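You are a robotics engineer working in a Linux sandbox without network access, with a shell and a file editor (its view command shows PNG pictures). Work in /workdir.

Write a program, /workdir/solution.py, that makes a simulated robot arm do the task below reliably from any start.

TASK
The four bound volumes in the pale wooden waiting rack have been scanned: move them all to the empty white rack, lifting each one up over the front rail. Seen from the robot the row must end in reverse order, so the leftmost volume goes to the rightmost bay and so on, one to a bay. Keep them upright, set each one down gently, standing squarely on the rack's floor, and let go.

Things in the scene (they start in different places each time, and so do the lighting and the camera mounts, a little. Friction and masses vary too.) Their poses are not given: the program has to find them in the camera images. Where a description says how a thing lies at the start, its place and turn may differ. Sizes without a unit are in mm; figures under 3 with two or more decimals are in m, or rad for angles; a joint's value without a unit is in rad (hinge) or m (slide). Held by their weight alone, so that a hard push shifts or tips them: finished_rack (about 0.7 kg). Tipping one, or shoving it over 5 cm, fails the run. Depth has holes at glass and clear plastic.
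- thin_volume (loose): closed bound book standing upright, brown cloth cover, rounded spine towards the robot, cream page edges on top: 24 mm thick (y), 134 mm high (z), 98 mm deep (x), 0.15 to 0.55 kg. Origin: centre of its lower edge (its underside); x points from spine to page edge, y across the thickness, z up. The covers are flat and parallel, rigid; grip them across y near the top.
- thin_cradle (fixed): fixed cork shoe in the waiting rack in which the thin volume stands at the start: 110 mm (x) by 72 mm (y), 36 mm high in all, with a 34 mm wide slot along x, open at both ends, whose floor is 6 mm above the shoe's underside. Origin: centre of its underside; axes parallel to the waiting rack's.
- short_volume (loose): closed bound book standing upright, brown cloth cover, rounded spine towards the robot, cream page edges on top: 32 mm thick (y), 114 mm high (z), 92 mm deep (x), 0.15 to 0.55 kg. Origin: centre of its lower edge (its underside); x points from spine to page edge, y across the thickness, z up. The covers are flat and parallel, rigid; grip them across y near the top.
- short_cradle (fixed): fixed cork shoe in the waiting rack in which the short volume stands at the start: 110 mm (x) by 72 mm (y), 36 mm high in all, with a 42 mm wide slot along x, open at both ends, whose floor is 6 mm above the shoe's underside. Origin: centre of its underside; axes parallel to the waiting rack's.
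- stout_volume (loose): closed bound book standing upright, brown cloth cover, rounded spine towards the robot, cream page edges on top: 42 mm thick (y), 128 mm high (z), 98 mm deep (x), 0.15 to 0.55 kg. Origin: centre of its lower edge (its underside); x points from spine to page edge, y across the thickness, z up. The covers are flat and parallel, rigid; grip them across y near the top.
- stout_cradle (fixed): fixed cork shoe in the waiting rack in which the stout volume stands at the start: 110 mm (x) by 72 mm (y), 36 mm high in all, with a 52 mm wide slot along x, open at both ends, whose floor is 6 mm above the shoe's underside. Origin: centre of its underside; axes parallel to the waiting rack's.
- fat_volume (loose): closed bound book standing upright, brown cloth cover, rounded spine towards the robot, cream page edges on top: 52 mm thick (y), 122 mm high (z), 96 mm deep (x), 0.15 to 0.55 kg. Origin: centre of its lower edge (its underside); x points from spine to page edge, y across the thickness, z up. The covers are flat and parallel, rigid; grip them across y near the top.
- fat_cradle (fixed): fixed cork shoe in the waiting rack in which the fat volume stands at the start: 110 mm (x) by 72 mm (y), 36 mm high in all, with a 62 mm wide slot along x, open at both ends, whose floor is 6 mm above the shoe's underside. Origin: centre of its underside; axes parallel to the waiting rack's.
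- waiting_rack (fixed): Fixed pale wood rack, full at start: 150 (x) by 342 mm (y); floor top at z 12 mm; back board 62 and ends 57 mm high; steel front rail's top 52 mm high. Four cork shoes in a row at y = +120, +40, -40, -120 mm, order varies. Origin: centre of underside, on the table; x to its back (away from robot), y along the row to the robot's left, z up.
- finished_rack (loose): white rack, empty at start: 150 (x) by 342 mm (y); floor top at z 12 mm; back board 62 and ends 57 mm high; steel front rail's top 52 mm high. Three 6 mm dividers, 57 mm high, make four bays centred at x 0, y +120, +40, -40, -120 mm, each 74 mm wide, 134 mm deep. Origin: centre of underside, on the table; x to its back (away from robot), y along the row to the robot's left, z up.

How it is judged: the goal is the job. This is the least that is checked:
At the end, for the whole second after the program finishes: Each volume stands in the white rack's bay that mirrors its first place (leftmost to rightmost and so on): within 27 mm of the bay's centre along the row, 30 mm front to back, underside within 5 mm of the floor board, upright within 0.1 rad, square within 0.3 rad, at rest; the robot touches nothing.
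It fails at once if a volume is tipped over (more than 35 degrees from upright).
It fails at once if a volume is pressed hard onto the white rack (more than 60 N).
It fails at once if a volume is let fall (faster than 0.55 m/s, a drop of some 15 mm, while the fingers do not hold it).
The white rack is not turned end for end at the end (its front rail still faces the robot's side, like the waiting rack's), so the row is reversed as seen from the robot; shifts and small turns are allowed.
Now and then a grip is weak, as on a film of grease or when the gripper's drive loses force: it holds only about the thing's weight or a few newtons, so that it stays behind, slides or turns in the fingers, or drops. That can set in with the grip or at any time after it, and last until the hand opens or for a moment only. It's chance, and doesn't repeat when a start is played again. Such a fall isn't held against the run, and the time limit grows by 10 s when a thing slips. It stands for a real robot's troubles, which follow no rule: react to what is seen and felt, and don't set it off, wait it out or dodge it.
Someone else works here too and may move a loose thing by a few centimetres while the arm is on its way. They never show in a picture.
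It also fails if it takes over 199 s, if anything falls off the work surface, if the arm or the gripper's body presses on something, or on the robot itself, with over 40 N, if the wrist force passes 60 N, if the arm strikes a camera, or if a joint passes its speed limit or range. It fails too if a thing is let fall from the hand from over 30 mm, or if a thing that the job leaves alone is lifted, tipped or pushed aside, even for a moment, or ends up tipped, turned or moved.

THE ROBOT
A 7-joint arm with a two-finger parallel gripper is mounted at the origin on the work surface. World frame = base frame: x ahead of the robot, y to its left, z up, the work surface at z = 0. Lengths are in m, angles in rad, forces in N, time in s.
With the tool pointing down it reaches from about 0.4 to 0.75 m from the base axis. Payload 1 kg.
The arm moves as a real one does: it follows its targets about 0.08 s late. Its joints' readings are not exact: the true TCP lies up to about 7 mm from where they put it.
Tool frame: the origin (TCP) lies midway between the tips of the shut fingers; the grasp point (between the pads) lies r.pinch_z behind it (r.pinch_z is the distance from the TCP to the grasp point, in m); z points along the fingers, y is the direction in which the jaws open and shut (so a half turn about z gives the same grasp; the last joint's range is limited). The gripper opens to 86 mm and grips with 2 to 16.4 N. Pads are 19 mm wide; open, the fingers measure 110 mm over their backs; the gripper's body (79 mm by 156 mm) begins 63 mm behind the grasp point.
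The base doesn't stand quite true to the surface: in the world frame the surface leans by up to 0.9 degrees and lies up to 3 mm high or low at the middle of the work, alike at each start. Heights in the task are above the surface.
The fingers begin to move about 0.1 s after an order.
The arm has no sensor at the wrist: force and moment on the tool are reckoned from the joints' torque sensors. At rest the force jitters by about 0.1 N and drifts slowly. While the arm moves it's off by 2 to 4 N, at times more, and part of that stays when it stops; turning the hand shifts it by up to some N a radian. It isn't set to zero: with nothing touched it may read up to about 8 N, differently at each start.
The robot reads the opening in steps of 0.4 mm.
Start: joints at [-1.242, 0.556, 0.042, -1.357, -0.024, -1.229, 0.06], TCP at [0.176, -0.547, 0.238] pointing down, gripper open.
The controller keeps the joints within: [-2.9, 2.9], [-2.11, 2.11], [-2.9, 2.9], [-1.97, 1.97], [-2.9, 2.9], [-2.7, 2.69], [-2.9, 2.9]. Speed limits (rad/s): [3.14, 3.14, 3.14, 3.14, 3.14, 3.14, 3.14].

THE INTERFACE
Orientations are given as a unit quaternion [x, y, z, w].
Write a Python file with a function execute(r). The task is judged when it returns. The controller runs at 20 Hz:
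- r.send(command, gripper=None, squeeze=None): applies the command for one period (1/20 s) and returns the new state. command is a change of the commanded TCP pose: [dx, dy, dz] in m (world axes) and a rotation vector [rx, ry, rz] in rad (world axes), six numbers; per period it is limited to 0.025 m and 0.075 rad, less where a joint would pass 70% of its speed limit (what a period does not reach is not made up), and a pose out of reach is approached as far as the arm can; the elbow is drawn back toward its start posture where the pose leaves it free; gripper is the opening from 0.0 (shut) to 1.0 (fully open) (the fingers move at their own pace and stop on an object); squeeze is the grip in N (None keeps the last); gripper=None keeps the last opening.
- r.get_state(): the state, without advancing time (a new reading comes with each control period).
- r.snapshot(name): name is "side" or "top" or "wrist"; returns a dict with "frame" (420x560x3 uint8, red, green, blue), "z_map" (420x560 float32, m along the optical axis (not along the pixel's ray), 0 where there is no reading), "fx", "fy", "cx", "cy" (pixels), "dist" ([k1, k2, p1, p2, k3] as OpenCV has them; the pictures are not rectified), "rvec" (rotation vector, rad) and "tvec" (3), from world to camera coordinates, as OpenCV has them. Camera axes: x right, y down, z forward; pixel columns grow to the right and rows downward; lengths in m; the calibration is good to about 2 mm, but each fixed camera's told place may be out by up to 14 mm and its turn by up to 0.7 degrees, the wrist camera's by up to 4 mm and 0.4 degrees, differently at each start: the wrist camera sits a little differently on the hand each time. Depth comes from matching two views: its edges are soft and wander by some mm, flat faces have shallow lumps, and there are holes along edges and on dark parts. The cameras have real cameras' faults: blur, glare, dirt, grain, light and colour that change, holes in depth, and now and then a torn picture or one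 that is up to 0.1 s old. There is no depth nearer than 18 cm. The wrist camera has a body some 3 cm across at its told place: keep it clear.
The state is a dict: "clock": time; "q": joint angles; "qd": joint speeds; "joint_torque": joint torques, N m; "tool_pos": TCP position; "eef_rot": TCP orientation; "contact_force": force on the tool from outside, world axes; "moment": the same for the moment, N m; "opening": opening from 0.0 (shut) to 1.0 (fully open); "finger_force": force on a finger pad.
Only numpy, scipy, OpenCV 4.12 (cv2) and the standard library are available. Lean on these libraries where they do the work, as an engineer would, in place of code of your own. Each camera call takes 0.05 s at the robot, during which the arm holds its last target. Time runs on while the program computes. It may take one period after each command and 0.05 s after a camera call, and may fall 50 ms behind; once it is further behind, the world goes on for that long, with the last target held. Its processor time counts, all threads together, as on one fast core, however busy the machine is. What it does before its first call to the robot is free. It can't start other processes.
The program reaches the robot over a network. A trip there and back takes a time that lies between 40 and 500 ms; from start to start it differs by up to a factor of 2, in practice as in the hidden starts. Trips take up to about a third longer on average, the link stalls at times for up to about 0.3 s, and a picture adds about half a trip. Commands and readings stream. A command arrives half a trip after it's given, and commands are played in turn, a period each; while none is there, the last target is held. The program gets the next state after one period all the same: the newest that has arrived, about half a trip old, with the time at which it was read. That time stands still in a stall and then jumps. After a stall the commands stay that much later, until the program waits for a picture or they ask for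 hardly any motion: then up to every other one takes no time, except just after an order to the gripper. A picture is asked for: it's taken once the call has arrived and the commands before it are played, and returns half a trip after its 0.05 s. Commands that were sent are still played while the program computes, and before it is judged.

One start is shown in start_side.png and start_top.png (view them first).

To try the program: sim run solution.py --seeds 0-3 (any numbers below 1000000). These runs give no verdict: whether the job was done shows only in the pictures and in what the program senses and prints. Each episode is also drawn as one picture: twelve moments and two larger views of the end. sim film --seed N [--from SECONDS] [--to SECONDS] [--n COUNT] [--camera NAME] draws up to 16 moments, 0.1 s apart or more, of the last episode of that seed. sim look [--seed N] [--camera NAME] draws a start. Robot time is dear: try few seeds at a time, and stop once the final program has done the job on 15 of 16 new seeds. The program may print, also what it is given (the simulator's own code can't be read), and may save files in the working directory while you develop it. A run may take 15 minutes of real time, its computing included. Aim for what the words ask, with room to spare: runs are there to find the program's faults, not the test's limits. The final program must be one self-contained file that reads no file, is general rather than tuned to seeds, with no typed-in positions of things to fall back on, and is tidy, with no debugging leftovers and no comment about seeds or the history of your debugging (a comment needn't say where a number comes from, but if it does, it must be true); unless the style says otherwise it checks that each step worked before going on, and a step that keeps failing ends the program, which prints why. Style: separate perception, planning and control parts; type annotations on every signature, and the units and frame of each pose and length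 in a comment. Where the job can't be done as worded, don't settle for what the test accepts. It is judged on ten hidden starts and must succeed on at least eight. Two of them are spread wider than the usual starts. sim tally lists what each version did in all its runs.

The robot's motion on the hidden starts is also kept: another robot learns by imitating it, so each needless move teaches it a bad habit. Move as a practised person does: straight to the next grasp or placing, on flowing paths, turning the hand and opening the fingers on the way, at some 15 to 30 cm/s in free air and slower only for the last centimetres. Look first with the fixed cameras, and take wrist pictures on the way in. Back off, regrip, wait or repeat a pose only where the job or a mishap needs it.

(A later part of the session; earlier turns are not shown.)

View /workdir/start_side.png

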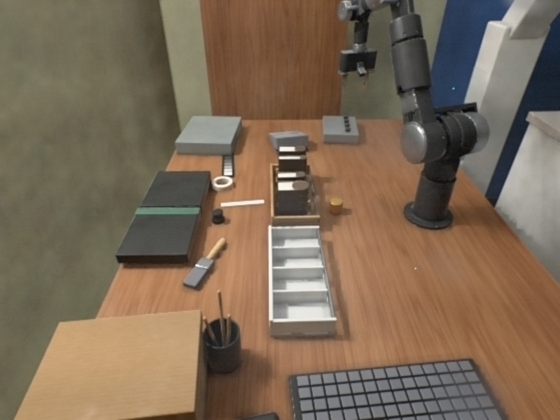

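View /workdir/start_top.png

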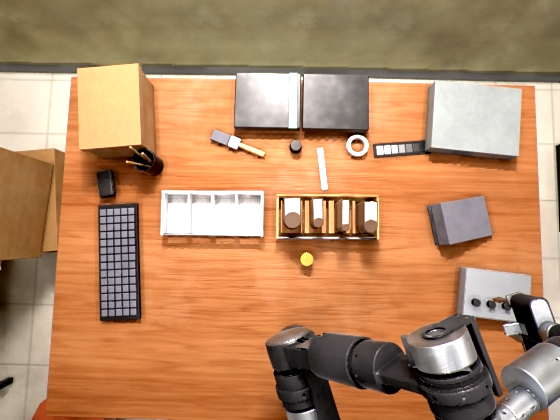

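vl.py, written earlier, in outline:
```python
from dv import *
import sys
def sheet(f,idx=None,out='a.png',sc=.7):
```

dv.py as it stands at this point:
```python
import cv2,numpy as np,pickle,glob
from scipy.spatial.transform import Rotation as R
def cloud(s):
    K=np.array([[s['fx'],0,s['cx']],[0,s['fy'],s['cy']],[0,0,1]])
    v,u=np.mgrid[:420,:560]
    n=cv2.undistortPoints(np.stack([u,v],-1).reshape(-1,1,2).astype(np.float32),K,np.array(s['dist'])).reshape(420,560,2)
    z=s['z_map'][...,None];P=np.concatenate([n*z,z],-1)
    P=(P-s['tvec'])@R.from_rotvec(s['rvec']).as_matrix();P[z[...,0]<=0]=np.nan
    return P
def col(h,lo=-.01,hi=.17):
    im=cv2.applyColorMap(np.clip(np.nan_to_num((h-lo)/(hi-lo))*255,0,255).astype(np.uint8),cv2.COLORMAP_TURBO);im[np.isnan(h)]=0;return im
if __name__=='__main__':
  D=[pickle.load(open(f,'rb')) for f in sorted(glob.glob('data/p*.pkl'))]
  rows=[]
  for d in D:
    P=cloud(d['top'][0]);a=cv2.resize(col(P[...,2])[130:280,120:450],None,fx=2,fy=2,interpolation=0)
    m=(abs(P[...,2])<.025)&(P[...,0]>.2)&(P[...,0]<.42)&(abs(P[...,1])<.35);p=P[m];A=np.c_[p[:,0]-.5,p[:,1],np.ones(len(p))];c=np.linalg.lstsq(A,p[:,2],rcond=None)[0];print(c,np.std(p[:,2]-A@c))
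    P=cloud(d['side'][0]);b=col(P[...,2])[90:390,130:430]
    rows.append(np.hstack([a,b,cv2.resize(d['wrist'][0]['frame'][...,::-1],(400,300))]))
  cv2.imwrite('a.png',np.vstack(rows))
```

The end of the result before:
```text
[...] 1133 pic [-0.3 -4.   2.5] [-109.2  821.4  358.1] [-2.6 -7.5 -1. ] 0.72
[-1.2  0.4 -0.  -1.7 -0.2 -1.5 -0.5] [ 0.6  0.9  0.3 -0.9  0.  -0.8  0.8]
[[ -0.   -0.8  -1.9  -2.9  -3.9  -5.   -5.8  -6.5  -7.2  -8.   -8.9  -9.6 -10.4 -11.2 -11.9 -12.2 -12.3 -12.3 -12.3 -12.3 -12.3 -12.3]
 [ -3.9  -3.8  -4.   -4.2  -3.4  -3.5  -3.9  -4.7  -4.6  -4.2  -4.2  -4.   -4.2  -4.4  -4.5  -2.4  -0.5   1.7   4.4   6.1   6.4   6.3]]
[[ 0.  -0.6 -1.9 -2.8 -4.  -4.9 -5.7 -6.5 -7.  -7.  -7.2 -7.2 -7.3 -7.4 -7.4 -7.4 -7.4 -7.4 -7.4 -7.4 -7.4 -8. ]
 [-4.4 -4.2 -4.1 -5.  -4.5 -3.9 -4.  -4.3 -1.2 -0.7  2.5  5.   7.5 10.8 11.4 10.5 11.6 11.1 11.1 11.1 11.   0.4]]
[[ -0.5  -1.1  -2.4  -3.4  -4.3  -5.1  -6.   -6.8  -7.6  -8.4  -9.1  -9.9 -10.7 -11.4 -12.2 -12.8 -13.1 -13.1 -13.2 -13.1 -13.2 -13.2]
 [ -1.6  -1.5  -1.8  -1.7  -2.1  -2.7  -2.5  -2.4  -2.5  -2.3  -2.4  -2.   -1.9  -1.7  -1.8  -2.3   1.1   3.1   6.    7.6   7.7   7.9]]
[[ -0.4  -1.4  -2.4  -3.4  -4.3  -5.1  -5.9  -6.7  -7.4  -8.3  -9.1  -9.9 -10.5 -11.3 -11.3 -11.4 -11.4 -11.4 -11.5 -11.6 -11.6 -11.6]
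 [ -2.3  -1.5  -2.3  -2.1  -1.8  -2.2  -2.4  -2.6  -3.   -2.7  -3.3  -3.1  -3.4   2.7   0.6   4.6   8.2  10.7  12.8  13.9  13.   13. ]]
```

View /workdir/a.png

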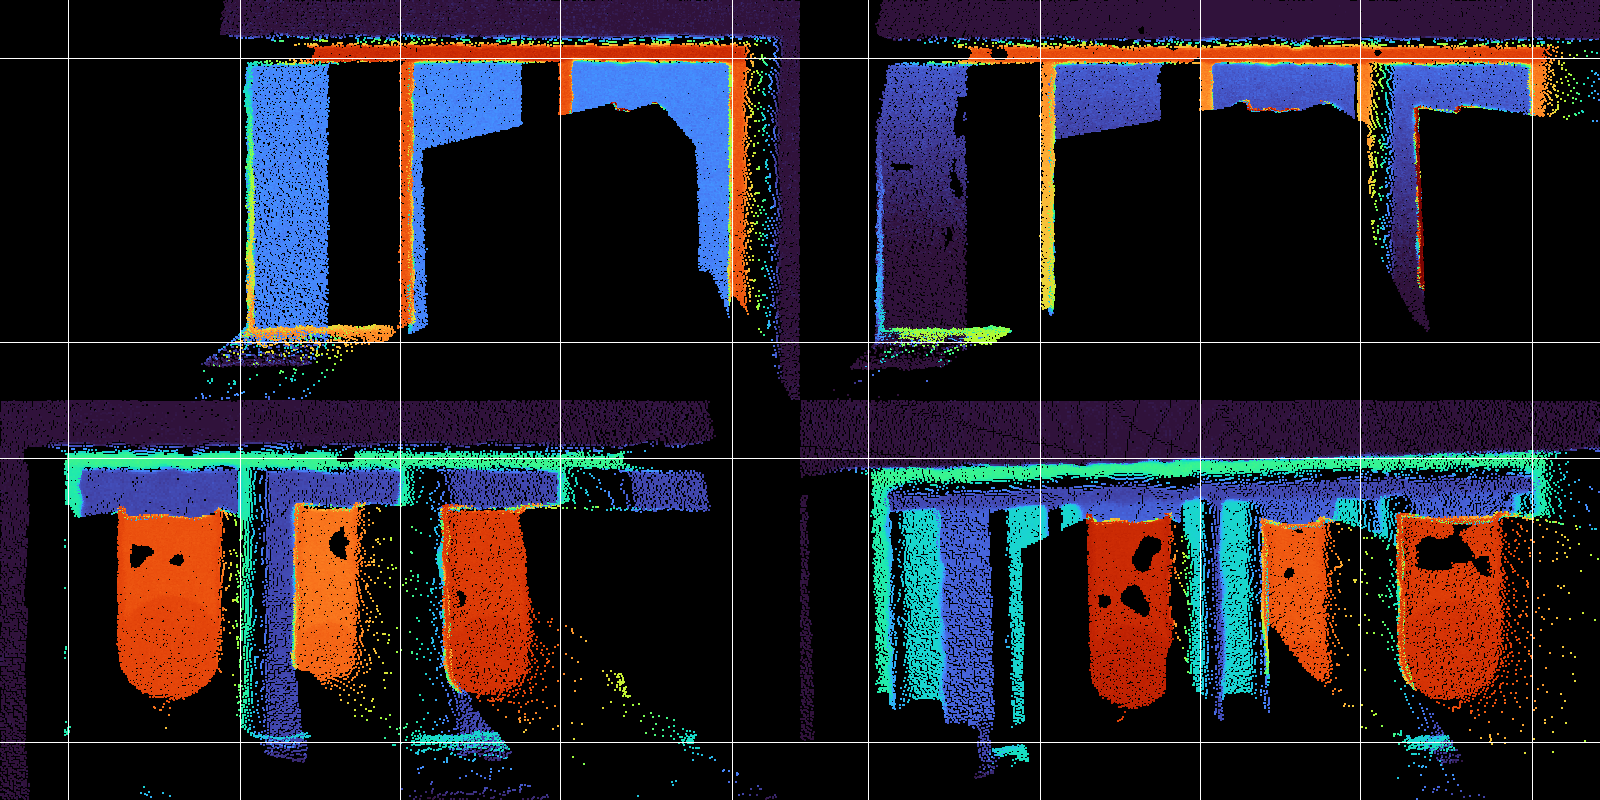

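```bash
cd /workdir; cat > v.py <<'E'
from vl import *
from scipy.optimize import minimize
np.set_printoptions(precision=4,suppress=True,linewidth=200)
S=[e[2] for f in glob.glob('data/r*.pkl') for e in pickle.load(open(f,'rb'))['ev']][::3]
ax=np.array([[0,0,1],[0,1,0],[0,0,1],[0,-1,0],[0,0,1],[0,-1,0],[0,0,1.]])
def frames(q):
    M=np.eye(3);o=[]
    for a,x in zip(ax,q):M=M@R.from_rotvec(a*x).as_matrix();o.append(M)
    return o
print([ (frames(s['q'])[-1].T@R.from_quat(s['eef_rot']).as_matrix()).round(3).tolist() for s in S[::300]])
def A(q):
    F=frames(q);return np.c_[F[0][:,2],F[2][:,2],F[2][:,0],F[3][:,0],F[4][:,2],F[6][:,2]]
M=np.vstack([A(s['q']) for s in S]);b=np.concatenate([s['tool_pos'] for s in S]);c=np.linalg.lstsq(M,b,rcond=None)[0];print(c,np.std(M@c-b))
for z in(.1,.2,.25,.28,.3):
    g=[(A([0,a,0,e,0,a-e-np.pi,0])@c,e) for a in np.arange(0,1.7,.02) for e in (-1.97,-.6,-.3,0)]
    print(z,[(e,round(max([p[0] for p,k in g if k==e and abs(p[2]-z)<.01],default=0),3)) for e in(-1.97,-.6,-.3,0)])
for f in sorted(glob.glob('data/*.pkl')):
    d=pickle.load(open(f,'rb'));w=d['wrist'][0] if 'wrist' in d else d['pics'][0][2]
    hole=cv2.morphologyEx((w['z_map']==0).astype(np.uint8),cv2.MORPH_OPEN,np.ones((5,5)))
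    print([int(np.nonzero(hole[r,:240])[0].max()) for r in range(266,325,4)],[int(240+np.argmax(hole[240:,c])) for c in (130,150,170,330,350,370)])
E
python3 v.py
```

```text
[[[-1.0, 0.0, -0.0], [-0.0, -1.0, 0.0], [-0.0, -0.0, 1.0]], [[-1.0, -0.0, -0.0], [0.0, -1.0, 0.0], [0.0, 0.0, 1.0]], [[-1.0, -0.0, 0.0], [-0.0, -1.0, -0.0], [0.0, -0.0, 1.0]]]
[ 0.8627  0.5038 -0.0214  0.0117  0.3491  0.9358] 0.012297015196082924
0.1 [(-1.97, np.float64(0.434)), (-0.6, np.float64(0.788)), (-0.3, np.float64(0.822)), (0, np.float64(0.836))]
0.2 [(-1.97, np.float64(0.378)), (-0.6, np.float64(0.761)), (-0.3, np.float64(0.796)), (0, np.float64(0.809))]
0.25 [(-1.97, np.float64(0.336)), (-0.6, np.float64(0.743)), (-0.3, np.float64(0.773)), (0, np.float64(0.791))]
0.28 [(-1.97, np.float64(0.31)), (-0.6, np.float64(0.723)), (-0.3, np.float64(0.759)), (0, np.float64(0.778))]
0.3 [(-1.97, 0), (-0.6, np.float64(0.716)), (-0.3, np.float64(0.752)), (0, np.float64(0.771))]
[190, 190, 191, 191, 191, 192, 192, 192, 192, 191, 189, 187, 185, 182, 181] [260, 260, 260, 259, 259, 259]
[187, 188, 188, 188, 189, 189, 189, 189, 187, 184, 183, 181, 178, 177, 175] [255, 255, 255, 255, 255, 255]
[190, 190, 191, 191, 191, 192, 192, 192, 192, 190, 187, 186, 184, 181, 178] [260, 260, 260, 260, 260, 260]
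[182, 182, 182, 183, 183, 183, 184, 184, 184, 181, 179, 176, 175, 172, 169] [259, 259, 259, 258, 258, 258]
[182, 182, 183, 183, 183, 184, 184, 184, 184, 181, 179, 177, 175, 172, 169] [259, 259, 259, 258, 258, 258]
[190, 190, 191, 191, 191, 192, 192, 192, 192, 190, 189, 187, 185, 182, 181] [260, 260, 260, 259, 259, 259]
```

```bash
cd /workdir; cat > v.py <<'E'
from vl import *
np.set_printoptions(precision=4,suppress=True,linewidth=200)
S=[e[2] for f in glob.glob('data/r*.pkl') for e in pickle.load(open(f,'rb'))['ev']][::2]
ax=np.array([[0,0,1],[0,1,0],[0,0,1],[0,-1,0],[0,0,1],[0,-1,0],[0,0,1.]])
def frames(q):
    M=np.eye(3);o=[]
    for a,x in zip(ax,q):M=M@R.from_rotvec(a*x).as_matrix();o.append(M)
    return o
def A(q):
    F=frames(q);return np.c_[F[0][:,2],F[2][:,2],F[2][:,0],F[3][:,0],F[4][:,2],F[6][:,2],F[4][:,0],F[5][:,0],F[0][:,0],F[1][:,0],F[0][:,1],F[2][:,1],F[4][:,1]]
M=np.vstack([A(s['q']) for s in S]);b=np.concatenate([s['tool_pos'] for s in S]);c=np.linalg.lstsq(M,b,rcond=1e-6)[0];print(c,np.std(M@c-b))
for z in(.08,.1,.2,.25,.28,.3):
    g=[(A([0,a,0,e,0,a-e-np.pi,0])@c,e) for a in np.arange(-.3,1.7,.01) for e in (-1.97,-.6,-.3,0)]
    print(z,[(e,float(round(max([p[0] for p,k in g if k==e and abs(p[2]-z)<.004],default=0),3))) for e in(-1.97,-.6,-.3,0)])
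s=min(S,key=lambda s:s['q'][3]);print(s['q'],s['tool_pos'])
E
python3 v.py
```

```text
[ 0.2822  0.4531  0.     -0.      0.3519  0.3092 -0.      0.      0.     -0.      0.0943 -0.0725 -0.0459] 1.2961783763841018e-15
0.08 [(-1.97, 0.441), (-0.6, 0.762), (-0.3, 0.789), (0, 0.798)]
0.1 [(-1.97, 0.435), (-0.6, 0.759), (-0.3, 0.786), (0, 0.795)]
0.2 [(-1.97, 0.392), (-0.6, 0.735), (-0.3, 0.763), (0, 0.773)]
0.25 [(-1.97, 0.36), (-0.6, 0.718), (-0.3, 0.745), (0, 0.756)]
0.28 [(-1.97, 0.337), (-0.6, 0.706), (-0.3, 0.733), (0, 0.744)]
0.3 [(-1.97, 0.315), (-0.6, 0.696), (-0.3, 0.727), (0, 0.735)]
[-0.2528  0.1729 -0.0748 -1.9557  0.0135 -1.0028  0.4415] [ 0.3458 -0.1398  0.2343]
```

```bash
cd /workdir; cat > solution.py <<'E'
"""Move four bound volumes from the waiting rack to the white rack, reversing the row.

The top camera finds both racks; a wrist picture on the way in to each grasp and each
placing gives the exact spot. Each volume is gripped near the top, over its centre of
mass, lifted clear of the rail and of its neighbours, and lowered until the floor is felt.

Units are m, rad, N and s. "World" is the robot's base frame (x ahead, y left, z up).
A rack's or volume's frame has x from front (spine) to back, y along the row and z up.
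"""
from __future__ import annotations

from collections import deque
from dataclasses import dataclass, replace
from typing import Any, Callable, Optional, Sequence

import cv2
import numpy as np
from scipy.optimize import least_squares, linear_sum_assignment
from scipy.spatial.transform import Rotation

Array = np.ndarray
Picture = dict[str, Any]
State = dict[str, Any]


# ======================================================================================
# The things and the robot
# ======================================================================================

@dataclass(frozen=True)
class Volume:
    """A volume's size in m, along its own y, z and x."""
    name: str
    thickness: float
    height: float
    depth: float


VOLUMES = (Volume("thin", 0.024, 0.134, 0.098), Volume("short", 0.032, 0.114, 0.092),
           Volume("stout", 0.042, 0.128, 0.098), Volume("fat", 0.052, 0.122, 0.096))
TALLEST = max(volume.height for volume in VOLUMES)  # m

# Rack frame, m.
BAYS_Y = (0.120, 0.040, -0.040, -0.120)          # centres of the bays and of the shoes
CROSS_WALLS_Y = (-0.167, -0.080, 0.0, 0.080, 0.167)  # mid-planes of the ends and dividers
LONG_WALL_X = 0.071                              # back board at +x, front rail at -x
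RACK_FLOOR_Z = 0.012
SHOE_FLOOR_Z = 0.018
RACK_TOP_Z = 0.062

PERIOD = 0.05           # s
FULL_OPENING = 0.086    # m
SQUEEZE = 16.4          # N
BODY_BEHIND = 0.063     # m, from the grasp point back to the gripper's body, along tool z
BODY_HALF_X = 0.0395    # m, tool frame
HAND_HALF_Y = 0.055     # m, tool frame, over the backs of the open fingers
TIP_CORNER = np.array([-0.0085, -0.043, 0.0])  # m, tool frame: innermost visible corner
TIP_EDGE = np.array([0.0066, -0.043, 0.0])     # and camera-side edge of an open fingertip
SHOULDER_Z = 0.282      # m, world
WRIST_BEHIND = 0.298    # m, from the grasp point back to the wrist centre, along tool z
STRETCH = (0.468, 0.780)  # m, shoulder-to-wrist distances that keep the elbow off its limits


class Mishap(Exception):
    """A step did not work, but may if it is tried again."""


class GiveUp(Exception):
    """The job cannot be finished."""


@dataclass(frozen=True)
class Pose:
    """An upright thing's place (m) and turn about z (rad) in the world."""
    x: float
    y: float
    yaw: float

    @property
    def xy(self) -> Array:
        return np.array([self.x, self.y])

    def to_world(self, local: Sequence[float] | Array) -> Array:
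        """World xy of xy points given in this thing's frame, m."""
        c, s = np.cos(self.yaw), np.sin(self.yaw)
        return np.asarray(local) @ np.array([[c, s], [-s, c]]) + self.xy

    def to_local(self, world: Array) -> Array:
        """Xy in this thing's frame of xy points given in the world, m."""
        c, s = np.cos(self.yaw), np.sin(self.yaw)
        return (world - self.xy) @ np.array([[c, -s], [s, c]])

    def shifted(self, dx: float, dy: float) -> Pose:
        """The pose moved by dx, dy (m) along its own axes."""
        return Pose(*self.to_world([dx, dy]), self.yaw)


@dataclass
class Book:
    """What is known about one of the four volumes."""
    volume: Volume
    pose: Pose          # centre of its top face, world
    top: float          # m, world z
    bay_y: float        # m, white rack's frame: where it has to go
    gripped_before: bool = False
    placed: bool = False


@dataclass(frozen=True)
class Rack:
    """The white rack: its pose, and its floor as the world plane z = floor . (x, y, 1), m."""
    pose: Pose
    floor: Array

    def floor_z(self, xy: Array) -> float:
        return float(xy @ self.floor[:2] + self.floor[2])


# ======================================================================================
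# Perception
# ======================================================================================

@dataclass(frozen=True)
class Sighting:
    """The top face of a standing volume, as the wrist camera sees it."""
    pose: Pose      # centroid, world
    top: float      # m, world z
    width: float    # m, along its y
    length: float   # m, along its x
    lean: float     # rad, from upright


@dataclass(frozen=True)
class Cloud:
    """The points of one depth picture."""
    points: Array   # (n, 3) m, world
    heights: Array  # (n,) m, above the work surface
    level: Array    # (n,) True where the point lies on a roughly level face
    surface: Array  # the work surface, world z = surface . (x, y, 1), m


def pixel_rays(picture: Picture, pixels: Array) -> Array:
    """Camera-frame rays, scaled to z = 1, through (column, row) pixels."""
    matrix = np.array([[picture["fx"], 0, picture["cx"]], [0, picture["fy"], picture["cy"]], [0, 0, 1]])
    rays = cv2.undistortPoints(pixels.astype(np.float32)[:, None], matrix, np.asarray(picture["dist"]))[:, 0]
    return np.column_stack([rays, np.ones(len(rays))])


def fit_surface(points: Array, noise: float) -> Array:
    """The work surface's plane among world points (m) whose depth scatters by noise (m)."""
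    near = points[np.abs(points[:, 2]) < 0.045][::5]
    if len(near) < 200:
        raise Mishap("the work surface is not in the picture")
    design = np.column_stack([near[:, :2], np.ones(len(near))])
    plane = np.array([0.0, 0.0, np.percentile(near[:, 2], 25)])
    for band in (3.0, 2.0, 1.5, 1.2, 1.2):
        keep = np.abs(near[:, 2] - design @ plane) < band * noise
        plane = np.linalg.lstsq(design[keep], near[keep, 2], rcond=None)[0]
    return plane


def make_cloud(picture: Picture, stride: int, noise: float, shift: Array = np.zeros(3)) -> Cloud:
    """Turn every stride-th pixel into a world point; shift (m, camera frame) corrects the mount."""
    depth = picture["z_map"][::stride, ::stride]
    rows, cols = np.nonzero(depth > 0)
    if len(rows) == 0:
        raise Mishap("the picture has no depth")
    local = pixel_rays(picture, np.column_stack([cols, rows]) * stride) * depth[rows, cols, None]
    points = (local + shift - picture["tvec"]) @ Rotation.from_rotvec(picture["rvec"]).as_matrix()
    z_image = np.full(depth.shape, np.nan)
    z_image[rows, cols] = points[:, 2]
    steep = np.hypot(*np.gradient(z_image))[rows, cols] > 0.002
    in_reach = (points[:, 0] > 0.22) & (np.hypot(points[:, 0], points[:, 1]) < 0.95)
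    points = points[in_reach]
    surface = fit_surface(points, noise)
    return Cloud(points, points[:, 2] - points[:, :2] @ surface[:2] - surface[2], ~steep[in_reach], surface)


def wrist_mount_shift(picture: Picture, state: State) -> Array:
    """How far the wrist camera's points are off (m, camera frame), from the open hand.

    The fingers are too near to have depth, so they show as a hole whose right and upper
    edges are sharp. The left fingertip's corner is compared with where it should appear.
    """
    tool = Rotation.from_quat(state["eef_rot"])
    tips = tool.apply([TIP_CORNER, TIP_EDGE]) + state["tool_pos"]
    corner, edge = Rotation.from_rotvec(picture["rvec"]).apply(tips) + picture["tvec"]
    col = round(picture["cx"] + picture["fx"] * corner[0] / corner[2])
    row = round(picture["cy"] + picture["fy"] * edge[1] / edge[2])
    hole = cv2.morphologyEx((picture["z_map"] == 0).astype(np.uint8), cv2.MORPH_OPEN, np.ones((5, 5)))
    seen_col = col - 21 + np.median(hole[row + 18:row + 36, col - 20:col + 20].sum(axis=1))
    seen_row = row + 20 - np.median(hole[row - 20:row + 20, col - 55:col - 25].sum(axis=0))
    ray = pixel_rays(picture, np.array([[seen_col, seen_row]]))[0]
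    shift = np.array([corner[0] - ray[0] * corner[2], edge[1] - ray[1] * edge[2], 0.0])
    return np.where(np.abs(shift) < 0.006, shift, 0.0)


def wall_distance(x: Array, y: Array) -> Array:
    """Distance (m) from rack-frame points to the mid-plane of the nearest wall."""
    to_long = np.hypot(np.abs(x) - LONG_WALL_X, np.maximum(np.abs(y) - CROSS_WALLS_Y[-1], 0))
    to_cross = np.hypot(np.abs(y[..., None] - CROSS_WALLS_Y).min(axis=-1), np.maximum(np.abs(x) - LONG_WALL_X, 0))
    return np.minimum(to_long, to_cross)


def rack_pattern(x: Array, y: Array) -> tuple[Array, Array]:
    """Which rack-frame points (m) are on the white rack's walls, and which are well off them."""
    distance = wall_distance(x, y)
    return distance < 0.006, distance > 0.013


def row_pattern(x: Array, y: Array) -> tuple[Array, Array]:
    """Which rack-frame points (m) are on the waiting volumes, and which are well off them."""
    across = np.abs(y[..., None] - BAYS_Y).min(axis=-1)
    around = (np.abs(x) < 0.075) & (np.abs(y) < 0.170)
    return (across < 0.012) & (np.abs(x) < 0.043), around & ((across > 0.030) | (np.abs(x) > 0.058))


def match_pattern(xy: Array, votes: Array, pattern: Callable[[Array, Array], tuple[Array, Array]],
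                  guess: Pose, reach: tuple[float, float], turns: Array) -> tuple[Pose, float]:
    """The pose, and its score up to 1, at which a pattern best agrees with world points.

    A point votes +1 for being on the pattern and -1 for being off it. The search covers
    reach (m, along x and y) and the turns (rad) about the guess.
    """
    cell = 0.004                        # m
    half = np.array([24, 48])           # cells: the pattern's half size
    on, off = pattern(*(np.mgrid[-half[0]:half[0] + 1, -half[1]:half[1] + 1] * cell))
    kernel = (0.5 * on / on.sum() - 0.5 * off / off.sum()).astype(np.float32)
    slack = np.round(np.array(reach) / cell).astype(int)
    shape = 2 * (half + slack) + 1
    best, best_score = guess, -np.inf
    for turn in turns:
        frame = replace(guess, yaw=guess.yaw + turn)
        i, j = (np.rint(frame.to_local(xy) / cell).astype(int) + half + slack).T
        inside = (i >= 0) & (i < shape[0]) & (j >= 0) & (j < shape[1])
        index = i[inside] * shape[1] + j[inside]
        grid = np.bincount(index, votes[inside], shape.prod()) / np.maximum(np.bincount(index, None, shape.prod()), 1)
        scores = cv2.matchTemplate(grid.reshape(shape).astype(np.float32), kernel, cv2.TM_CCORR)
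        _, score, _, (peak_j, peak_i) = cv2.minMaxLoc(scores)
        if score > best_score:
            best, best_score = frame.shifted((peak_i - slack[0]) * cell, (peak_j - slack[1]) * cell), score
    return best, best_score


def search_workspace(cloud: Cloud, band: tuple[float, float], name: str,
                     pattern: Callable[[Array, Array], tuple[Array, Array]]) -> Pose:
    """Find a pattern whose points lie in a band of heights (m) anywhere in the arm's reach."""
    xy, votes = cloud.points[:, :2], np.where((cloud.heights > band[0]) & (cloud.heights < band[1]), 1.0, -1.0)
    pose, _ = match_pattern(xy, votes, pattern, Pose(0.55, 0.0, 0.0), (0.26, 0.45), np.linspace(-0.6, 0.6, 11))
    near = np.linalg.norm(xy - pose.xy, axis=1) < 0.25
    pose, score = match_pattern(xy[near], votes[near], pattern, pose, (0.02, 0.02), np.linspace(-0.09, 0.09, 7))
    if score < 0.25:
        raise Mishap(f"the top camera does not show {name}")
    return pose


def survey(picture: Picture) -> tuple[list[Book], Rack]:
    """The four waiting volumes and the white rack, from the top camera."""
    cloud = make_cloud(picture, stride=1, noise=0.005)
    row = search_workspace(cloud, (0.105, 0.175), "the row of volumes", row_pattern)
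    rack = search_workspace(cloud, (0.024, 0.080), "the white rack", rack_pattern)
    local = row.to_local(cloud.points[:, :2])
    poses, costs = [], []
    for shoe_y in BAYS_Y:
        face = (np.abs(local[:, 0]) < 0.065) & (np.abs(local[:, 1] - shoe_y) < 0.04) & (cloud.heights > 0.105)
        if face.sum() < 30:
            raise Mishap("the top camera does not show all four volumes")
        top = np.percentile(cloud.heights[face], 75)
        face &= cloud.heights > top - 0.010
        width = np.sqrt(12) * local[face, 1].std()
        poses.append(row.shifted(*local[face].mean(axis=0)))
        costs.append([(2 * (top - SHOE_FLOOR_Z - v.height)) ** 2 + (width - v.thickness) ** 2 for v in VOLUMES])
    volumes = [VOLUMES[k] for k in linear_sum_assignment(costs)[1]]
    books = [Book(volume, pose, SHOE_FLOOR_Z + volume.height, bay_y=-shoe_y)
             for volume, pose, shoe_y in zip(volumes, poses, BAYS_Y)]
    return books, Rack(rack, np.array([0.0, 0.0, RACK_FLOOR_Z]))


def describe_top_face(points: Array) -> Sighting:
    """Outline and slope of one volume's top face from its world points (m)."""
    centre = points.mean(axis=0)
    hull = cv2.convexHull(((points - centre)[:, :2] * 1000).astype(np.float32))
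    m = cv2.moments(hull)
    area = max(m["m00"], 1.0)
    pose = Pose(centre[0] + m["m10"] / area / 1000, centre[1] + m["m01"] / area / 1000,
                0.5 * np.arctan2(2 * m["mu11"], m["mu20"] - m["mu02"]))
    local = pose.to_local(points[:, :2])
    length, width = np.ptp(np.percentile(local, [0.5, 99.5], axis=0), axis=0)
    slope = np.linalg.lstsq(np.column_stack([local, np.ones(len(local))]), points[:, 2], rcond=None)[0][:2]
    return Sighting(pose, float(np.percentile(points[:, 2], 90)), width, length, float(np.arctan(np.hypot(*slope))))


def find_volumes(cloud: Cloud) -> list[Sighting]:
    """Every book-sized top face in a wrist picture."""
    points = cloud.points[cloud.level & (cloud.heights > 0.095) & (cloud.heights < 0.200)]
    if len(points) == 0:
        return []
    i, j = ((points[:, :2] - points[:, :2].min(axis=0)) / 0.003).astype(int).T + 4
    grid = np.zeros((i.max() + 5, j.max() + 5), np.uint8)
    grid[i, j] = 1
    grid = cv2.morphologyEx(cv2.morphologyEx(grid, cv2.MORPH_OPEN, np.ones((3, 3))), cv2.MORPH_CLOSE, np.ones((7, 1)))
    count, labels = cv2.connectedComponents(grid)
    labels = cv2.dilate(labels.astype(np.uint16), np.ones((3, 3)))[i, j]
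    sightings = []
    for label in range(1, count):
        face = points[labels == label]
        if len(face) > 150:
            spread = max(0.005, 1.5 * np.ptp(np.percentile(face[:, 2], [25, 75])))
            sightings.append(describe_top_face(face[np.abs(face[:, 2] - np.median(face[:, 2])) < spread]))
    return [s for s in sightings if 0.015 < s.width < 0.062 and 0.055 < s.length < 0.115]


def locate_rack(cloud: Cloud, guess: Pose) -> Rack:
    """The white rack in a wrist picture, given that it is within some cm of the guess."""
    x, y = guess.to_local(cloud.points[:, :2]).T
    near = (np.abs(x) < 0.17) & (np.abs(y) < 0.27) & (cloud.heights < RACK_TOP_Z + 0.008)
    xy, heights = cloud.points[near, :2], cloud.heights[near]
    votes = np.where(heights > 0.035, 1.0, -1.0)
    pose, _ = match_pattern(xy[::2], votes[::2], rack_pattern, guess, (0.064, 0.064), np.linspace(-0.3, 0.3, 13))

    crests = xy[heights > 0.048]
    for gate in (0.012, 0.007):
        walls = crests[wall_distance(*pose.to_local(crests).T) < gate]
        if len(walls) < 100:
            raise Mishap("the wrist camera does not show the white rack")
        walls = walls[::1 + len(walls) // 600]
        fit = least_squares(lambda p: wall_distance(*Pose(*p).to_local(walls).T), [pose.x, pose.y, pose.yaw],
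                            loss="soft_l1", f_scale=0.003, x_scale=[1, 1, 8], max_nfev=10)
        pose = Pose(*fit.x)

    x, y = pose.to_local(xy).T
    distance = wall_distance(x, y)
    on_walls = (distance < 0.005) & (heights > 0.048)
    back, cross = on_walls & (x > 0.066), on_walls & (np.abs(x) < 0.060)
    floor = (np.abs(x) < 0.06) & (np.abs(y) < 0.16) & (distance > 0.01) & (np.abs(heights - RACK_FLOOR_Z) < 0.006)
    if back.sum() < 60 or cross.sum() < 30 or floor.sum() < 60 or np.mean(heights[distance < 0.002] > 0.035) < 0.7:
        raise Mishap("the white rack's walls do not fit the wrist picture")
    return Rack(pose, cloud.surface + [0.0, 0.0, np.median(heights[floor])])


def stands_in_bay(sighting: Sighting, book: Book, rack: Rack) -> bool:
    """Whether a sighted volume stands upright and square on the floor of the book's bay."""
    x, y = rack.pose.to_local(sighting.pose.xy)
    above_floor = sighting.top - book.volume.height - rack.floor_z(sighting.pose.xy)
    return (abs(x) < 0.026 and abs(y - book.bay_y) < 0.024 and abs(above_floor) < 0.006
            and abs(sighting.pose.yaw - rack.pose.yaw) < 0.25 and sighting.lean < 0.15)


# ======================================================================================
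# Planning
# ======================================================================================
# A hand pose is the array (x, y, z, yaw, pitch): the grasp point in the world (m), the
# turn about world z, and the tilt about the jaws' axis (rad; above 0 the wrist leans away
# from the robot). With both angles 0 the fingers point down and the jaws shut along y.

FREE_SPEED = 0.28       # m/s
NEAR_SPEED = 0.14       # m/s, with the fingers beside a volume
BAY_SPEED = 0.09        # m/s, with a volume between the rack's walls
TOUCH_SPEED = 0.013     # m/s, the last mm to the floor
ACCELERATION = 0.8      # m/s^2
TURN_RADIUS = 0.25      # m of path that a turn of the hand by 1 rad counts for
EASING = 5              # periods over which changes of acceleration are spread
FINGER_GAP = 0.011      # m, from each open pad to the cover
HEADROOM = 0.035        # m, under a carried volume: leaves room for it to slide in the grip
TOUCH_ZONE = 0.004      # m above the expected floor where the touch speed begins


@dataclass(frozen=True)
class Waypoint:
    hand: Array                 # hand pose
    speed: float = FREE_SPEED   # m/s, on the way to it
    blend: float = 0.05         # m before and after it over which its corner is rounded


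@dataclass(frozen=True)
class Grip:
    """How a volume sits in the hand."""
    hang: float     # m, from the grasp point down to the volume's underside
    pitch: float    # rad, the hand's pitch when the volume is upright


def hand_at(pose: Pose, z: float, pitch: float) -> Array:
    """The hand pose square over a thing, with the grasp point at world z (m)."""
    return np.array([pose.x, pose.y, z, pose.yaw, pitch])


def hand_rotation(hand: Array) -> Rotation:
    """The tool frame's orientation in the world."""
    return Rotation.from_euler("ZYX", [hand[3], hand[4], np.pi])


def stretch(hand: Array) -> float:
    """Distance (m) from the shoulder to the wrist at a hand pose."""
    wrist = hand[:3] - hand_rotation(hand).apply([0.0, 0.0, WRIST_BEHIND])
    return float(np.linalg.norm(wrist - [0.0, 0.0, SHOULDER_Z]))


def plan_grip(volume: Volume, pitch: float) -> Grip:
    """Grip near the top, with the gripper's body clear of the tallest possible neighbour."""
    body = BODY_BEHIND * np.cos(pitch) - BODY_HALF_X * abs(np.sin(pitch))
    return Grip(max(volume.height - 0.032, TALLEST + 0.011 - body), pitch)


def choose_pitch(book: Book, bay: Pose) -> float:
    """The least pitch (rad) at which the whole way from the book to its bay is in easy reach."""
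    low = book.volume.height - 0.032 + RACK_FLOOR_Z
    stops = [(book.pose, low), (book.pose, low + TALLEST + HEADROOM), (bay, low), (bay, low + 0.1)]

    def shortfall(pitch: float) -> float:
        reach = np.array([stretch(hand_at(pose, z, pitch)) for pose, z in stops])
        return max(0.0, STRETCH[0] - reach.min(), reach.max() - STRETCH[1])

    if shortfall(0.0) == 0.0:
        return 0.0
    return float(min(np.linspace(-0.3, 0.3, 21), key=lambda pitch: shortfall(pitch) + 0.01 * abs(pitch)))


def viewpoint(pose: Pose, top: float, pitch: float) -> Array:
    """A hand pose from which the wrist camera sees, past the fingers, a top face at world z top (m)."""
    rise = 0.080
    return hand_at(pose.shifted(-0.035 + rise * np.sin(pitch), 0.0), top + rise, pitch)


def bowed(start: Array, goal: Array) -> list[Waypoint]:
    """A leg between hand poses, bent outward if a straight one would pass too near the base."""
    line = np.linspace(start, goal, 11)[1:-1]
    reach = [stretch(hand) for hand in line]
    if min(reach) >= min(STRETCH[0], stretch(start), stretch(goal)):
        return [Waypoint(goal)]
    via = line[np.argmin(reach)].copy()
    via[:2] *= 1 + 2.0 * (STRETCH[0] - min(reach)) / np.hypot(*via[:2])
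    return [Waypoint(via, blend=0.3), Waypoint(goal)]


def route(start: Array, goal: Array, books: Sequence[Book], hang: float, half_width: float) -> list[Waypoint]:
    """Straight up, over the racks and the books in the way, and on to the goal (hand poses).

    The load reaches hang (m) below the grasp point and half_width (m) to each side of it.
    The goal is raised if a book stands under it.
    """
    line = np.linspace(start, goal, 60)
    lowest = RACK_TOP_Z + HEADROOM + hang
    needed = np.full(len(line), lowest)
    for book in books:
        x, y = np.abs(book.pose.to_local(line[:, :2])).T
        over = (x < book.volume.depth + 0.025) & (y < book.volume.thickness / 2 + half_width + 0.020)
        needed[over] = np.maximum(needed[over], book.top + HEADROOM + hang)
    cruise = needed.max()
    end, last = line[-1], line[np.flatnonzero(needed > lowest)[-1] if cruise > lowest else 0]
    end[2] = max(end[2], needed[-1])
    path, here = [], start
    if start[2] < cruise:
        here = np.r_[start[:2], cruise, start[3:]]
        path.append(Waypoint(here))
    if end[2] < cruise:
        path += bowed(here, np.r_[last[:2], cruise, last[3:]])
        here = path[-1].hand
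    return path + bowed(here, end)


def way_down(spot: Array, start_z: float) -> list[Waypoint]:
    """From world z start_z (m) onto the spot, the hand pose at which the floor should be met."""
    def above(z: float) -> Array:
        return np.r_[spot[:2], z, spot[3:]]

    entry = spot[2] + RACK_TOP_Z
    path = [Waypoint(above(start_z), blend=0.025), Waypoint(above(entry))] if start_z > entry else []
    if start_z > spot[2] + TOUCH_ZONE:
        path.append(Waypoint(above(spot[2] + TOUCH_ZONE), BAY_SPEED))
    return path + [Waypoint(above(spot[2] - 0.014), TOUCH_SPEED)]


def trajectory(start: Array, path: Sequence[Waypoint]) -> Array:
    """Hand poses, one a period, that flow from rest at start through the path to rest at its end."""
    scale = np.array([1.0, 1.0, 1.0, TURN_RADIUS, TURN_RADIUS])
    corners, legs = [start * scale], []
    for waypoint in path:
        if np.linalg.norm(waypoint.hand * scale - corners[-1]) > 0.0005:
            corners.append(waypoint.hand * scale)
            legs.append(waypoint)
    if not legs:
        return np.array([path[-1].hand])
    steps = np.diff(corners, axis=0)
    lengths = np.linalg.norm(steps, axis=1)
    steps /= lengths[:, None]

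    # Straight pieces joined by parabolic corners, with a speed limit for each sample.
    points, limits, used = [corners[0][None]], [np.zeros(1)], 0.0
    for k, leg in enumerate(legs):
        turning = k + 1 < len(legs) and steps[k] @ steps[k + 1] < 0.9999
        blend = min(leg.blend, 0.9 * (lengths[k] - used), 0.6 * lengths[k + 1]) if turning else 0.0
        count = 3 + int((lengths[k] - used - blend) / 0.002)
        entry = corners[k + 1] - blend * steps[k]
        points.append(np.linspace(points[-1][-1], entry, count)[1:])
        limits.append(np.full(count - 1, leg.speed))
        if turning:
            t = np.linspace(0, 1, 25)[1:, None]
            points.append(corners[k + 1] + blend * (t ** 2 * steps[k + 1] - (1 - t) ** 2 * steps[k]))
            swing = np.sqrt(2 * ACCELERATION * blend / np.linalg.norm(steps[k + 1] - steps[k]))
            limits.append(np.full(len(t), min(leg.speed, swing)))
        if k + 1 < len(legs):
            limits[-1][-1] = min(limits[-1][-1], legs[k + 1].speed)
        used = blend
    points, limits = np.vstack(points), np.concatenate(limits)
    limits[-1] = 0.0

    gaps = np.linalg.norm(np.diff(points, axis=0), axis=1)
    gain = 2 * ACCELERATION * np.r_[0.0, np.cumsum(gaps)]
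    speeding_up = np.minimum.accumulate(limits ** 2 - gain) + gain
    slowing_down = np.minimum.accumulate((limits ** 2 + gain)[::-1])[::-1] - gain
    speeds = np.sqrt(np.maximum(np.minimum(speeding_up, slowing_down), 1e-8))
    times = np.r_[0.0, np.cumsum(2 * gaps / (speeds[1:] + speeds[:-1]))]
    ticks = np.arange(2 - EASING, np.ceil(times[-1] / PERIOD) + EASING) * PERIOD
    return np.column_stack([np.convolve(np.interp(ticks, times, axis), np.ones(EASING) / EASING, "valid")
                            for axis in (points / scale).T])


# ======================================================================================
# Control
# ======================================================================================

KNOCK_FORCE = 18.0      # N, a change of force that means something was hit
TOUCH_FORCE = 3.5       # N, a rise of upward force that means the volume is supported
WEAK_SQUEEZE = 0.6 * SQUEEZE  # N
MAX_SLIDE = 0.036       # m: a volume met higher than this is on a wall, not sunk in the grip
ATTEMPTS = 5


class Arm:
    """Streams hand poses to the robot and keeps its newest readings."""

    def __init__(self, robot: Any) -> None:
        self.robot = robot
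        self.state: State = robot.get_state()
        self.forces: deque[Array] = deque([np.array(self.state["contact_force"])], maxlen=12)
        self.opening_order = FULL_OPENING  # m
        self.adopt_reading()

    @property
    def opening(self) -> float:
        """The gap between the pads, m."""
        return self.state["opening"] * FULL_OPENING

    @property
    def force(self) -> Array:
        """The newest force on the tool, N, world axes."""
        return self.forces[-1]

    def usual_force(self) -> Array:
        """The force (N, world axes) read over the last half second, free of its jitter."""
        return np.median(self.forces, axis=0)

    def measured(self) -> Array:
        """The hand pose by the newest reading."""
        rotation = Rotation.from_quat(self.state["eef_rot"])
        grasp_point = self.state["tool_pos"] - rotation.apply([0.0, 0.0, self.robot.pinch_z])
        return np.r_[grasp_point, rotation.as_euler("ZYX")[:2]]

    def adopt_reading(self) -> None:
        """With the arm at rest, take the measured pose for the commanded one."""
        self.hand = self.measured()
        self.tcp = np.array(self.state["tool_pos"])  # m, world
        self.rotation = Rotation.from_quat(self.state["eef_rot"])

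    def step(self, hand: Array) -> None:
        """Command a hand pose for one period."""
        rotation = hand_rotation(hand)
        tcp = hand[:3] + rotation.apply([0.0, 0.0, self.robot.pinch_z])
        command = np.r_[tcp - self.tcp, (rotation * self.rotation.inv()).as_rotvec()]
        self.state = self.robot.send(command, gripper=self.opening_order / FULL_OPENING, squeeze=SQUEEZE)
        self.hand, self.tcp, self.rotation = hand, tcp, rotation
        self.forces.append(np.array(self.state["contact_force"]))

    def follow(self, hands: Array, stop: Callable[[], bool]) -> bool:
        """Play hand poses; False if the stop condition cut that short."""
        for hand in hands:
            self.step(hand)
            if stop():
                return False
        return True

    def move(self, path: Sequence[Waypoint], stop: Callable[[], bool]) -> bool:
        """Flow through waypoints; False if the stop condition cut that short."""
        return self.follow(trajectory(self.hand, path), stop)

    def hold(self, seconds: float, until: Callable[[], bool] = lambda: False) -> bool:
        """Keep still for a time; True as soon as the condition is met."""
        return not self.follow(np.tile(self.hand, (round(seconds / PERIOD), 1)), until)

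    def knock_detector(self, limit: float = KNOCK_FORCE) -> Callable[[], bool]:
        """A condition that is met when the force has changed by over limit (N) from now."""
        before = self.usual_force()
        return lambda: bool(np.linalg.norm(self.force - before) > limit)

    def back_off(self) -> None:
        """After a knock, return to where it was felt, so that the arm stops pushing."""
        felt_at = self.measured()
        self.follow(np.linspace(self.hand, felt_at, 5)[1:], lambda: False)

    def picture(self, camera: str) -> Picture:
        picture = self.robot.snapshot(camera)
        self.state = self.robot.get_state()
        return picture


class Job:
    """Looks, picks, carries and places, checking each step."""

    def __init__(self, robot: Any) -> None:
        self.arm = Arm(robot)
        self.mount_shift = wrist_mount_shift(self.arm.picture("wrist"), self.arm.state)
        self.books, self.rack = self.insist(lambda: survey(self.arm.picture("top")))

    def run(self) -> None:
        """Start at the far end, so that each bay is reached over empty ones."""
        for book in sorted(self.books, key=lambda b: -np.linalg.norm(b.pose.xy - self.bay(b).xy)):
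            self.insist(lambda: self.transfer(book))
        self.insist(self.inspect)

    @staticmethod
    def insist(step: Callable[[], Any]) -> Any:
        """Do a step, again after a mishap; give up if it keeps failing."""
        for _ in range(ATTEMPTS):
            try:
                return step()
            except Mishap as mishap:
                reason = str(mishap)
                print(f"mishap: {reason}")
        raise GiveUp(f"{ATTEMPTS} tries failed, the last because {reason}")

    def bay(self, book: Book) -> Pose:
        return self.rack.pose.shifted(0.0, book.bay_y)

    def look(self) -> Cloud:
        """Take a wrist picture at the end of a move, and make up for motion the arm did not follow."""
        cloud = make_cloud(self.arm.picture("wrist"), stride=2, noise=0.0025, shift=self.mount_shift)
        if np.linalg.norm(self.arm.measured()[:3] - self.arm.hand[:3]) > 0.003:
            self.arm.adopt_reading()
        return cloud

    def travel_empty(self, goal: Array, opening: float) -> None:
        """Go to a hand pose, setting the fingers' opening (m) once they are above the books."""
        arm = self.arm
        knocked = arm.knock_detector()
        above_books = max(book.top for book in self.books) + 0.025
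        hands = trajectory(arm.hand, route(arm.hand, goal, self.books, arm.robot.pinch_z, HAND_HALF_Y))
        clear = int(np.argmax(hands[:, 2] > min(above_books, hands[:, 2].max() - 0.001)))
        free = arm.follow(hands[:clear], knocked)
        if free:
            arm.opening_order = opening
            free = arm.follow(hands[clear:], knocked)
        if not free:
            arm.back_off()
            raise Mishap("the hand met something on its way")

    def transfer(self, book: Book) -> None:
        """Bring one book to its bay, from wherever it stands."""
        book.placed = False
        pitch = choose_pitch(book, self.bay(book))
        self.travel_empty(viewpoint(book.pose, book.top, pitch), book.volume.thickness + 2 * FINGER_GAP)
        self.sight(book)
        grip = self.grasp(book, pitch)
        self.carry(book, grip)
        self.place(book, grip)

    def sight(self, book: Book) -> None:
        """Measure the book, and with it the waiting ones beside it."""
        sightings = find_volumes(self.look())
        if book.gripped_before:
            candidates = [s for s in sightings if abs(s.width - book.volume.thickness) < 0.005]
        else:
            candidates = [s for s in sightings if abs(book.pose.to_local(s.pose.xy)[1]) < 0.038]
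        if not candidates:
            book.top = max(book.top, SHOE_FLOOR_Z + TALLEST + 0.05)  # the next look takes in more
            raise Mishap(f"the {book.volume.name} volume is not seen standing")
        seen = min(candidates, key=lambda s: np.linalg.norm(s.pose.xy - book.pose.xy))
        off_centre = np.linalg.norm(seen.pose.xy - book.pose.xy)
        book.pose, book.top, book.volume = seen.pose, seen.top, nearest_volume(seen.width)
        if off_centre > 0.06 or seen.length < book.volume.depth - 0.014:
            raise Mishap(f"the {book.volume.name} volume is only seen in part or from the side")
        for other in self.books:
            for s in sightings:
                if s is not seen and not other.gripped_before and other is not book \
                        and np.linalg.norm(s.pose.xy - other.pose.xy) < 0.038:
                    other.pose, other.top = s.pose, s.top

    def grasp(self, book: Book, pitch: float) -> Grip:
        """Come down astride the book and grip it."""
        arm = self.arm
        grip = plan_grip(book.volume, pitch)
        grasp = hand_at(book.pose, book.top - book.volume.height + grip.hang, pitch)
        arm.opening_order = book.volume.thickness + 2 * FINGER_GAP
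        hands = trajectory(arm.hand, [Waypoint(hand_at(book.pose, book.top + 0.040, pitch), blend=0.022),
                                      Waypoint(grasp, NEAR_SPEED)])
        if not arm.follow(hands[:-3], arm.knock_detector(10.0)):
            arm.back_off()
            raise Mishap(f"a finger struck the {book.volume.name} volume")
        arm.opening_order = 0.0
        arm.follow(hands[-3:], lambda: False)
        firm = arm.hold(1.2, lambda: arm.state["finger_force"] > WEAK_SQUEEZE
                        and arm.opening < book.volume.thickness + 0.003)
        if not firm or abs(arm.opening - book.volume.thickness) > 0.004:
            why = f"the grip closed to {arm.opening * 1000:.0f} mm with {arm.state['finger_force']:.0f} N"
            self.let_go(book)
            raise Mishap(f"{why} on the {book.volume.name} volume")
        book.gripped_before = True
        return grip

    def dropped(self, book: Book) -> bool:
        return self.arm.opening < book.volume.thickness - 0.005

    def carry(self, book: Book, grip: Grip) -> None:
        """Lift the book and bring it to just short of its bay, where the rack shows past it."""
        arm, bay = self.arm, self.bay(book)
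        origin = arm.hand
        side = np.clip(bay.to_local(origin[:2])[1], -0.035, 0.035)
        goal = hand_at(bay.shifted(-0.035, side), RACK_TOP_Z + HEADROOM + 0.012 + grip.hang, grip.pitch)
        others = [other for other in self.books if other is not book]
        knocked = arm.knock_detector()

        def weak_over_origin() -> bool:
            return arm.state["finger_force"] < WEAK_SQUEEZE and np.linalg.norm(arm.hand[:2] - origin[:2]) < 0.02

        if arm.move(route(origin, goal, others, grip.hang, book.volume.thickness / 2),
                    lambda: self.dropped(book) or knocked() or weak_over_origin()):
            return
        if weak_over_origin() and not self.dropped(book):
            self.lower(book, origin)
            self.let_go(book)
            raise Mishap(f"the grip on the {book.volume.name} volume went weak")
        self.check_held(book)
        arm.back_off()
        clear = arm.hand + [0.0, 0.0, HEADROOM, 0.0, 0.0]
        goal[2] += HEADROOM
        path = [Waypoint(clear, NEAR_SPEED)] + route(clear, goal, others, grip.hang + HEADROOM, book.volume.thickness / 2)
        if not arm.move(path, lambda: self.dropped(book)):
            self.check_held(book)

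    def check_held(self, book: Book) -> None:
        """If the book has left the hand, note where that was and report it."""
        if self.dropped(book):
            x, y, _, yaw, _ = self.arm.measured()
            book.pose = Pose(x, y, yaw)
            raise Mishap(f"the {book.volume.name} volume slipped out of the hand")

    def find_rack(self) -> None:
        """Measure the white rack, and move what is known of the books in it along with it."""
        before = self.rack.pose
        self.rack = locate_rack(self.look(), before)
        for book in self.books:
            if book.placed:
                book.pose = self.rack.pose.shifted(*before.to_local(book.pose.xy))

    def place(self, book: Book, grip: Grip) -> None:
        """Stand the held book in its bay and let go."""
        arm = self.arm
        for _ in range(ATTEMPTS):
            self.insist(self.find_rack)
            self.check_held(book)
            bay, lookout = self.bay(book), arm.hand
            spot = hand_at(bay, self.rack.floor_z(bay.xy) + grip.hang, grip.pitch)
            early = self.lower(book, spot)
            if early is not None and early < MAX_SLIDE:
                self.let_go(book)
                book.pose, book.top, book.placed = bay, self.rack.floor_z(bay.xy) + book.volume.height, True
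                return
            print(f"mishap: the {book.volume.name} volume did not meet the floor of its bay")
            arm.move([Waypoint(np.r_[arm.hand[:2], lookout[2:]], NEAR_SPEED, 0.02), Waypoint(lookout)],
                     lambda: self.dropped(book))
            self.check_held(book)
        raise GiveUp(f"the {book.volume.name} volume does not go into its bay")

    def lower(self, book: Book, spot: Array) -> Optional[float]:
        """Lower the held book until it is supported: how far (m) above the spot, or None if never."""
        arm = self.arm
        loaded = arm.usual_force()[2]

        def supported() -> bool:
            near_floor = arm.measured()[2] < spot[2] + TOUCH_ZONE
            return arm.force[2] - loaded > (TOUCH_FORCE if near_floor else 2 * TOUCH_FORCE)

        while not arm.move(way_down(spot, arm.hand[2]), lambda: supported() or self.dropped(book)):
            self.check_held(book)
            early = float(arm.measured()[2] - spot[2])
            if early < TOUCH_ZONE:
                return early
            arm.hold(0.2)
            if arm.force[2] - loaded > TOUCH_FORCE:
                return early
        return early if arm.hold(0.4, supported) and (early := float(arm.measured()[2] - spot[2])) else None

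    def let_go(self, book: Book) -> None:
        """Open the fingers just clear of the covers."""
        arm = self.arm
        arm.opening_order = book.volume.thickness + 2 * FINGER_GAP
        if not arm.hold(2.0, lambda: arm.opening > book.volume.thickness + 0.006):
            raise GiveUp("the gripper does not open")

    def inspect(self) -> None:
        """Draw back above the white rack, check the whole row, and set right a book that is off."""
        self.travel_empty(viewpoint(self.rack.pose, RACK_FLOOR_Z + TALLEST + 0.04, 0.0), self.arm.opening_order)
        cloud = self.look()
        self.rack = locate_rack(cloud, self.rack.pose)
        sightings = find_volumes(cloud)
        for book in self.books:
            if not any(stands_in_bay(s, book, self.rack) for s in sightings):
                self.insist(lambda: self.transfer(book))
                raise Mishap(f"the {book.volume.name} volume had to be set down again")


def nearest_volume(thickness: float) -> Volume:
    """The volume whose thickness is nearest to a measured one (m)."""
    return min(VOLUMES, key=lambda volume: abs(volume.thickness - thickness))


def execute(r: Any) -> None:
    try:
        Job(r).run()
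        print("done: the four volumes stand in the white rack in reverse order")
    except GiveUp as reason:
        print(f"stopped: {reason}")
E
cat > t.py <<'E'
from solution import *
import pickle,glob,time,sys
np.set_printoptions(precision=1,suppress=True,linewidth=200)
T=time.process_time
ps=lambda p:'(%.0f %.0f %.3f)'%(p.x*1e3,p.y*1e3,p.yaw)
for f in sorted(glob.glob('data/p*.pkl')):
    d=pickle.load(open(f,'rb'));t=T();b,r=survey(d['top'][0]);print(wrist_mount_shift(d['wrist'][0],d['state'])*1e3,[(x.volume.name,ps(x.pose)) for x in b],ps(r.pose),round(T()-t,2))
for f in sorted(glob.glob('data/r*.pkl')):
    P=pickle.load(open(f,'rb'))['pics'];sh=wrist_mount_shift(P[0][2],P[0][3]);b,r=survey(P[1][2]);print(f)
    for k,(n,i,p,s) in enumerate(P[2:-2],2):
        t=T();c=make_cloud(p,2,.0025,sh);t1=T()
        if k%3==2:print(k,[(ps(x.pose),round(x.top*1e3),round(x.width*1e3,1),round(x.length*1e3),round(x.lean,2)) for x in find_volumes(c)],round(t1-t,3),round(T()-t1,3))
        if k%3!=2 or k==14:
            try:q=locate_rack(c,r.pose);print(k,ps(q.pose),round(q.floor_z(s['tool_pos'][:2])*1e3,1),round(T()-t1,3))
            except Mishap as e:print(k,e)
E
OMP_NUM_THREADS=1 python3 t.py
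```

```text
[-0.6 -1.1  0. ] [('thin', '(562 384 -0.180)'), ('stout', '(542 306 -0.180)'), ('short', '(529 224 -0.180)'), ('fat', '(514 148 -0.180)')] (457 -229 0.060) 0.73
[0.9 1.2 0. ] [('thin', '(442 -76 0.000)'), ('fat', '(447 -155 0.000)'), ('short', '(441 -235 0.000)'), ('stout', '(443 -314 0.000)')] (396 260 -0.090) 1.38
[-0.2 -1.1  0. ] [('stout', '(628 349 -0.120)'), ('thin', '(614 272 -0.120)'), ('fat', '(605 191 -0.120)'), ('short', '(601 112 -0.120)')] (459 -186 -0.150) 0.87
[ 3.7 -0.7  0. ] [('short', '(500 -12 0.150)'), ('thin', '(513 -92 0.150)'), ('fat', '(536 -168 0.150)'), ('stout', '(537 -246 0.150)')] (546 300 -0.030) 0.54
data/r9216364324.pkl
2 [('(530 -104 0.162)', 152, np.float64(25.0), 96, 0.05), ('(547 -261 0.041)', 145, np.float64(41.4), 91, 0.05), ('(548 -181 0.182)', 140, np.float64(50.4), 83, 0.06)] 0.028 0.015
3 the white rack's walls do not fit the wrist picture
4 the white rack's walls do not fit the wrist picture
5 [('(511 -25 0.137)', 131, np.float64(32.7), 88, 0.05), ('(532 -104 0.193)', 151, np.float64(23.7), 89, 0.02), ('(546 -182 0.133)', 139, np.float64(51.2), 89, 0.06)] 0.027 0.011
6 (542 282 -0.025) 7.4 0.141
7 the white rack's walls do not fit the wrist picture
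8 [('(515 -24 0.144)', 130, np.float64(31.5), 73, 0.05), ('(536 -104 0.168)', 149, np.float64(24.0), 73, 0.07)] 0.025 0.009
9 (541 283 -0.023) 7.8 0.137
10 (543 283 -0.027) 8.5 0.153
11 [('(515 -25 0.123)', 130, np.float64(31.2), 76, 0.06)] 0.026 0.007
12 (541 282 -0.028) 8.2 0.133
13 the white rack's walls do not fit the wrist picture
14 [('(540 163 -0.034)', 123, np.float64(30.4), 87, 0.06), ('(547 323 -0.050)', 131, np.float64(52.4), 90, 0.06), ('(547 242 -0.036)', 142, np.float64(24.3), 67, 0.02)] 0.022 0.01
14 (542 283 -0.027) 8.6 0.149
data/r9216364619.pkl
2 [('(516 226 -0.142)', 131, np.float64(33.6), 85, 0.05), ('(534 306 -0.018)', 144, np.float64(43.6), 86, 0.05), ('(551 388 -0.167)', 149, np.float64(22.8), 93, 0.06), ('(671 527 -0.198)', 147, np.float64(39.6), 92, 0.02)] 0.024 0.015
3 the white rack's walls do not fit the wrist picture
4 the white rack's walls do not fit the wrist picture
5 [('(503 150 -0.132)', 139, np.float64(52.0), 87, 0.05), ('(522 224 -0.037)', 130, np.float64(34.6), 77, 0.03), ('(529 309 -0.162)', 144, np.float64(40.7), 92, 0.05)] 0.028 0.009
6 (444 -221 0.072) 12.3 0.139
7 (446 -223 0.068) 12.4 0.158
8 [('(508 145 0.086)', 139, np.float64(52.0), 84, 0.06), ('(517 228 -0.184)', 131, np.float64(31.0), 86, 0.05)] 0.028 0.011
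9 (443 -221 0.070) 12.0 0.148
10 the white rack's walls do not fit the wrist picture
11 [('(503 151 -0.158)', 139, np.float64(51.0), 87, 0.06)] 0.025 0.007
12 (442 -221 0.072) 11.9 0.121
13 (442 -224 0.081) 12.0 0.117
14 [('(436 -105 0.068)', 134, np.float64(51.3), 90, 0.06), ('(446 -263 0.160)', 139, np.float64(42.3), 89, 0.06), ('(446 -184 0.050)', 126, np.float64(32.6), 83, 0.06)] 0.024 0.011
14 (443 -222 0.074) 12.0 0.142
```

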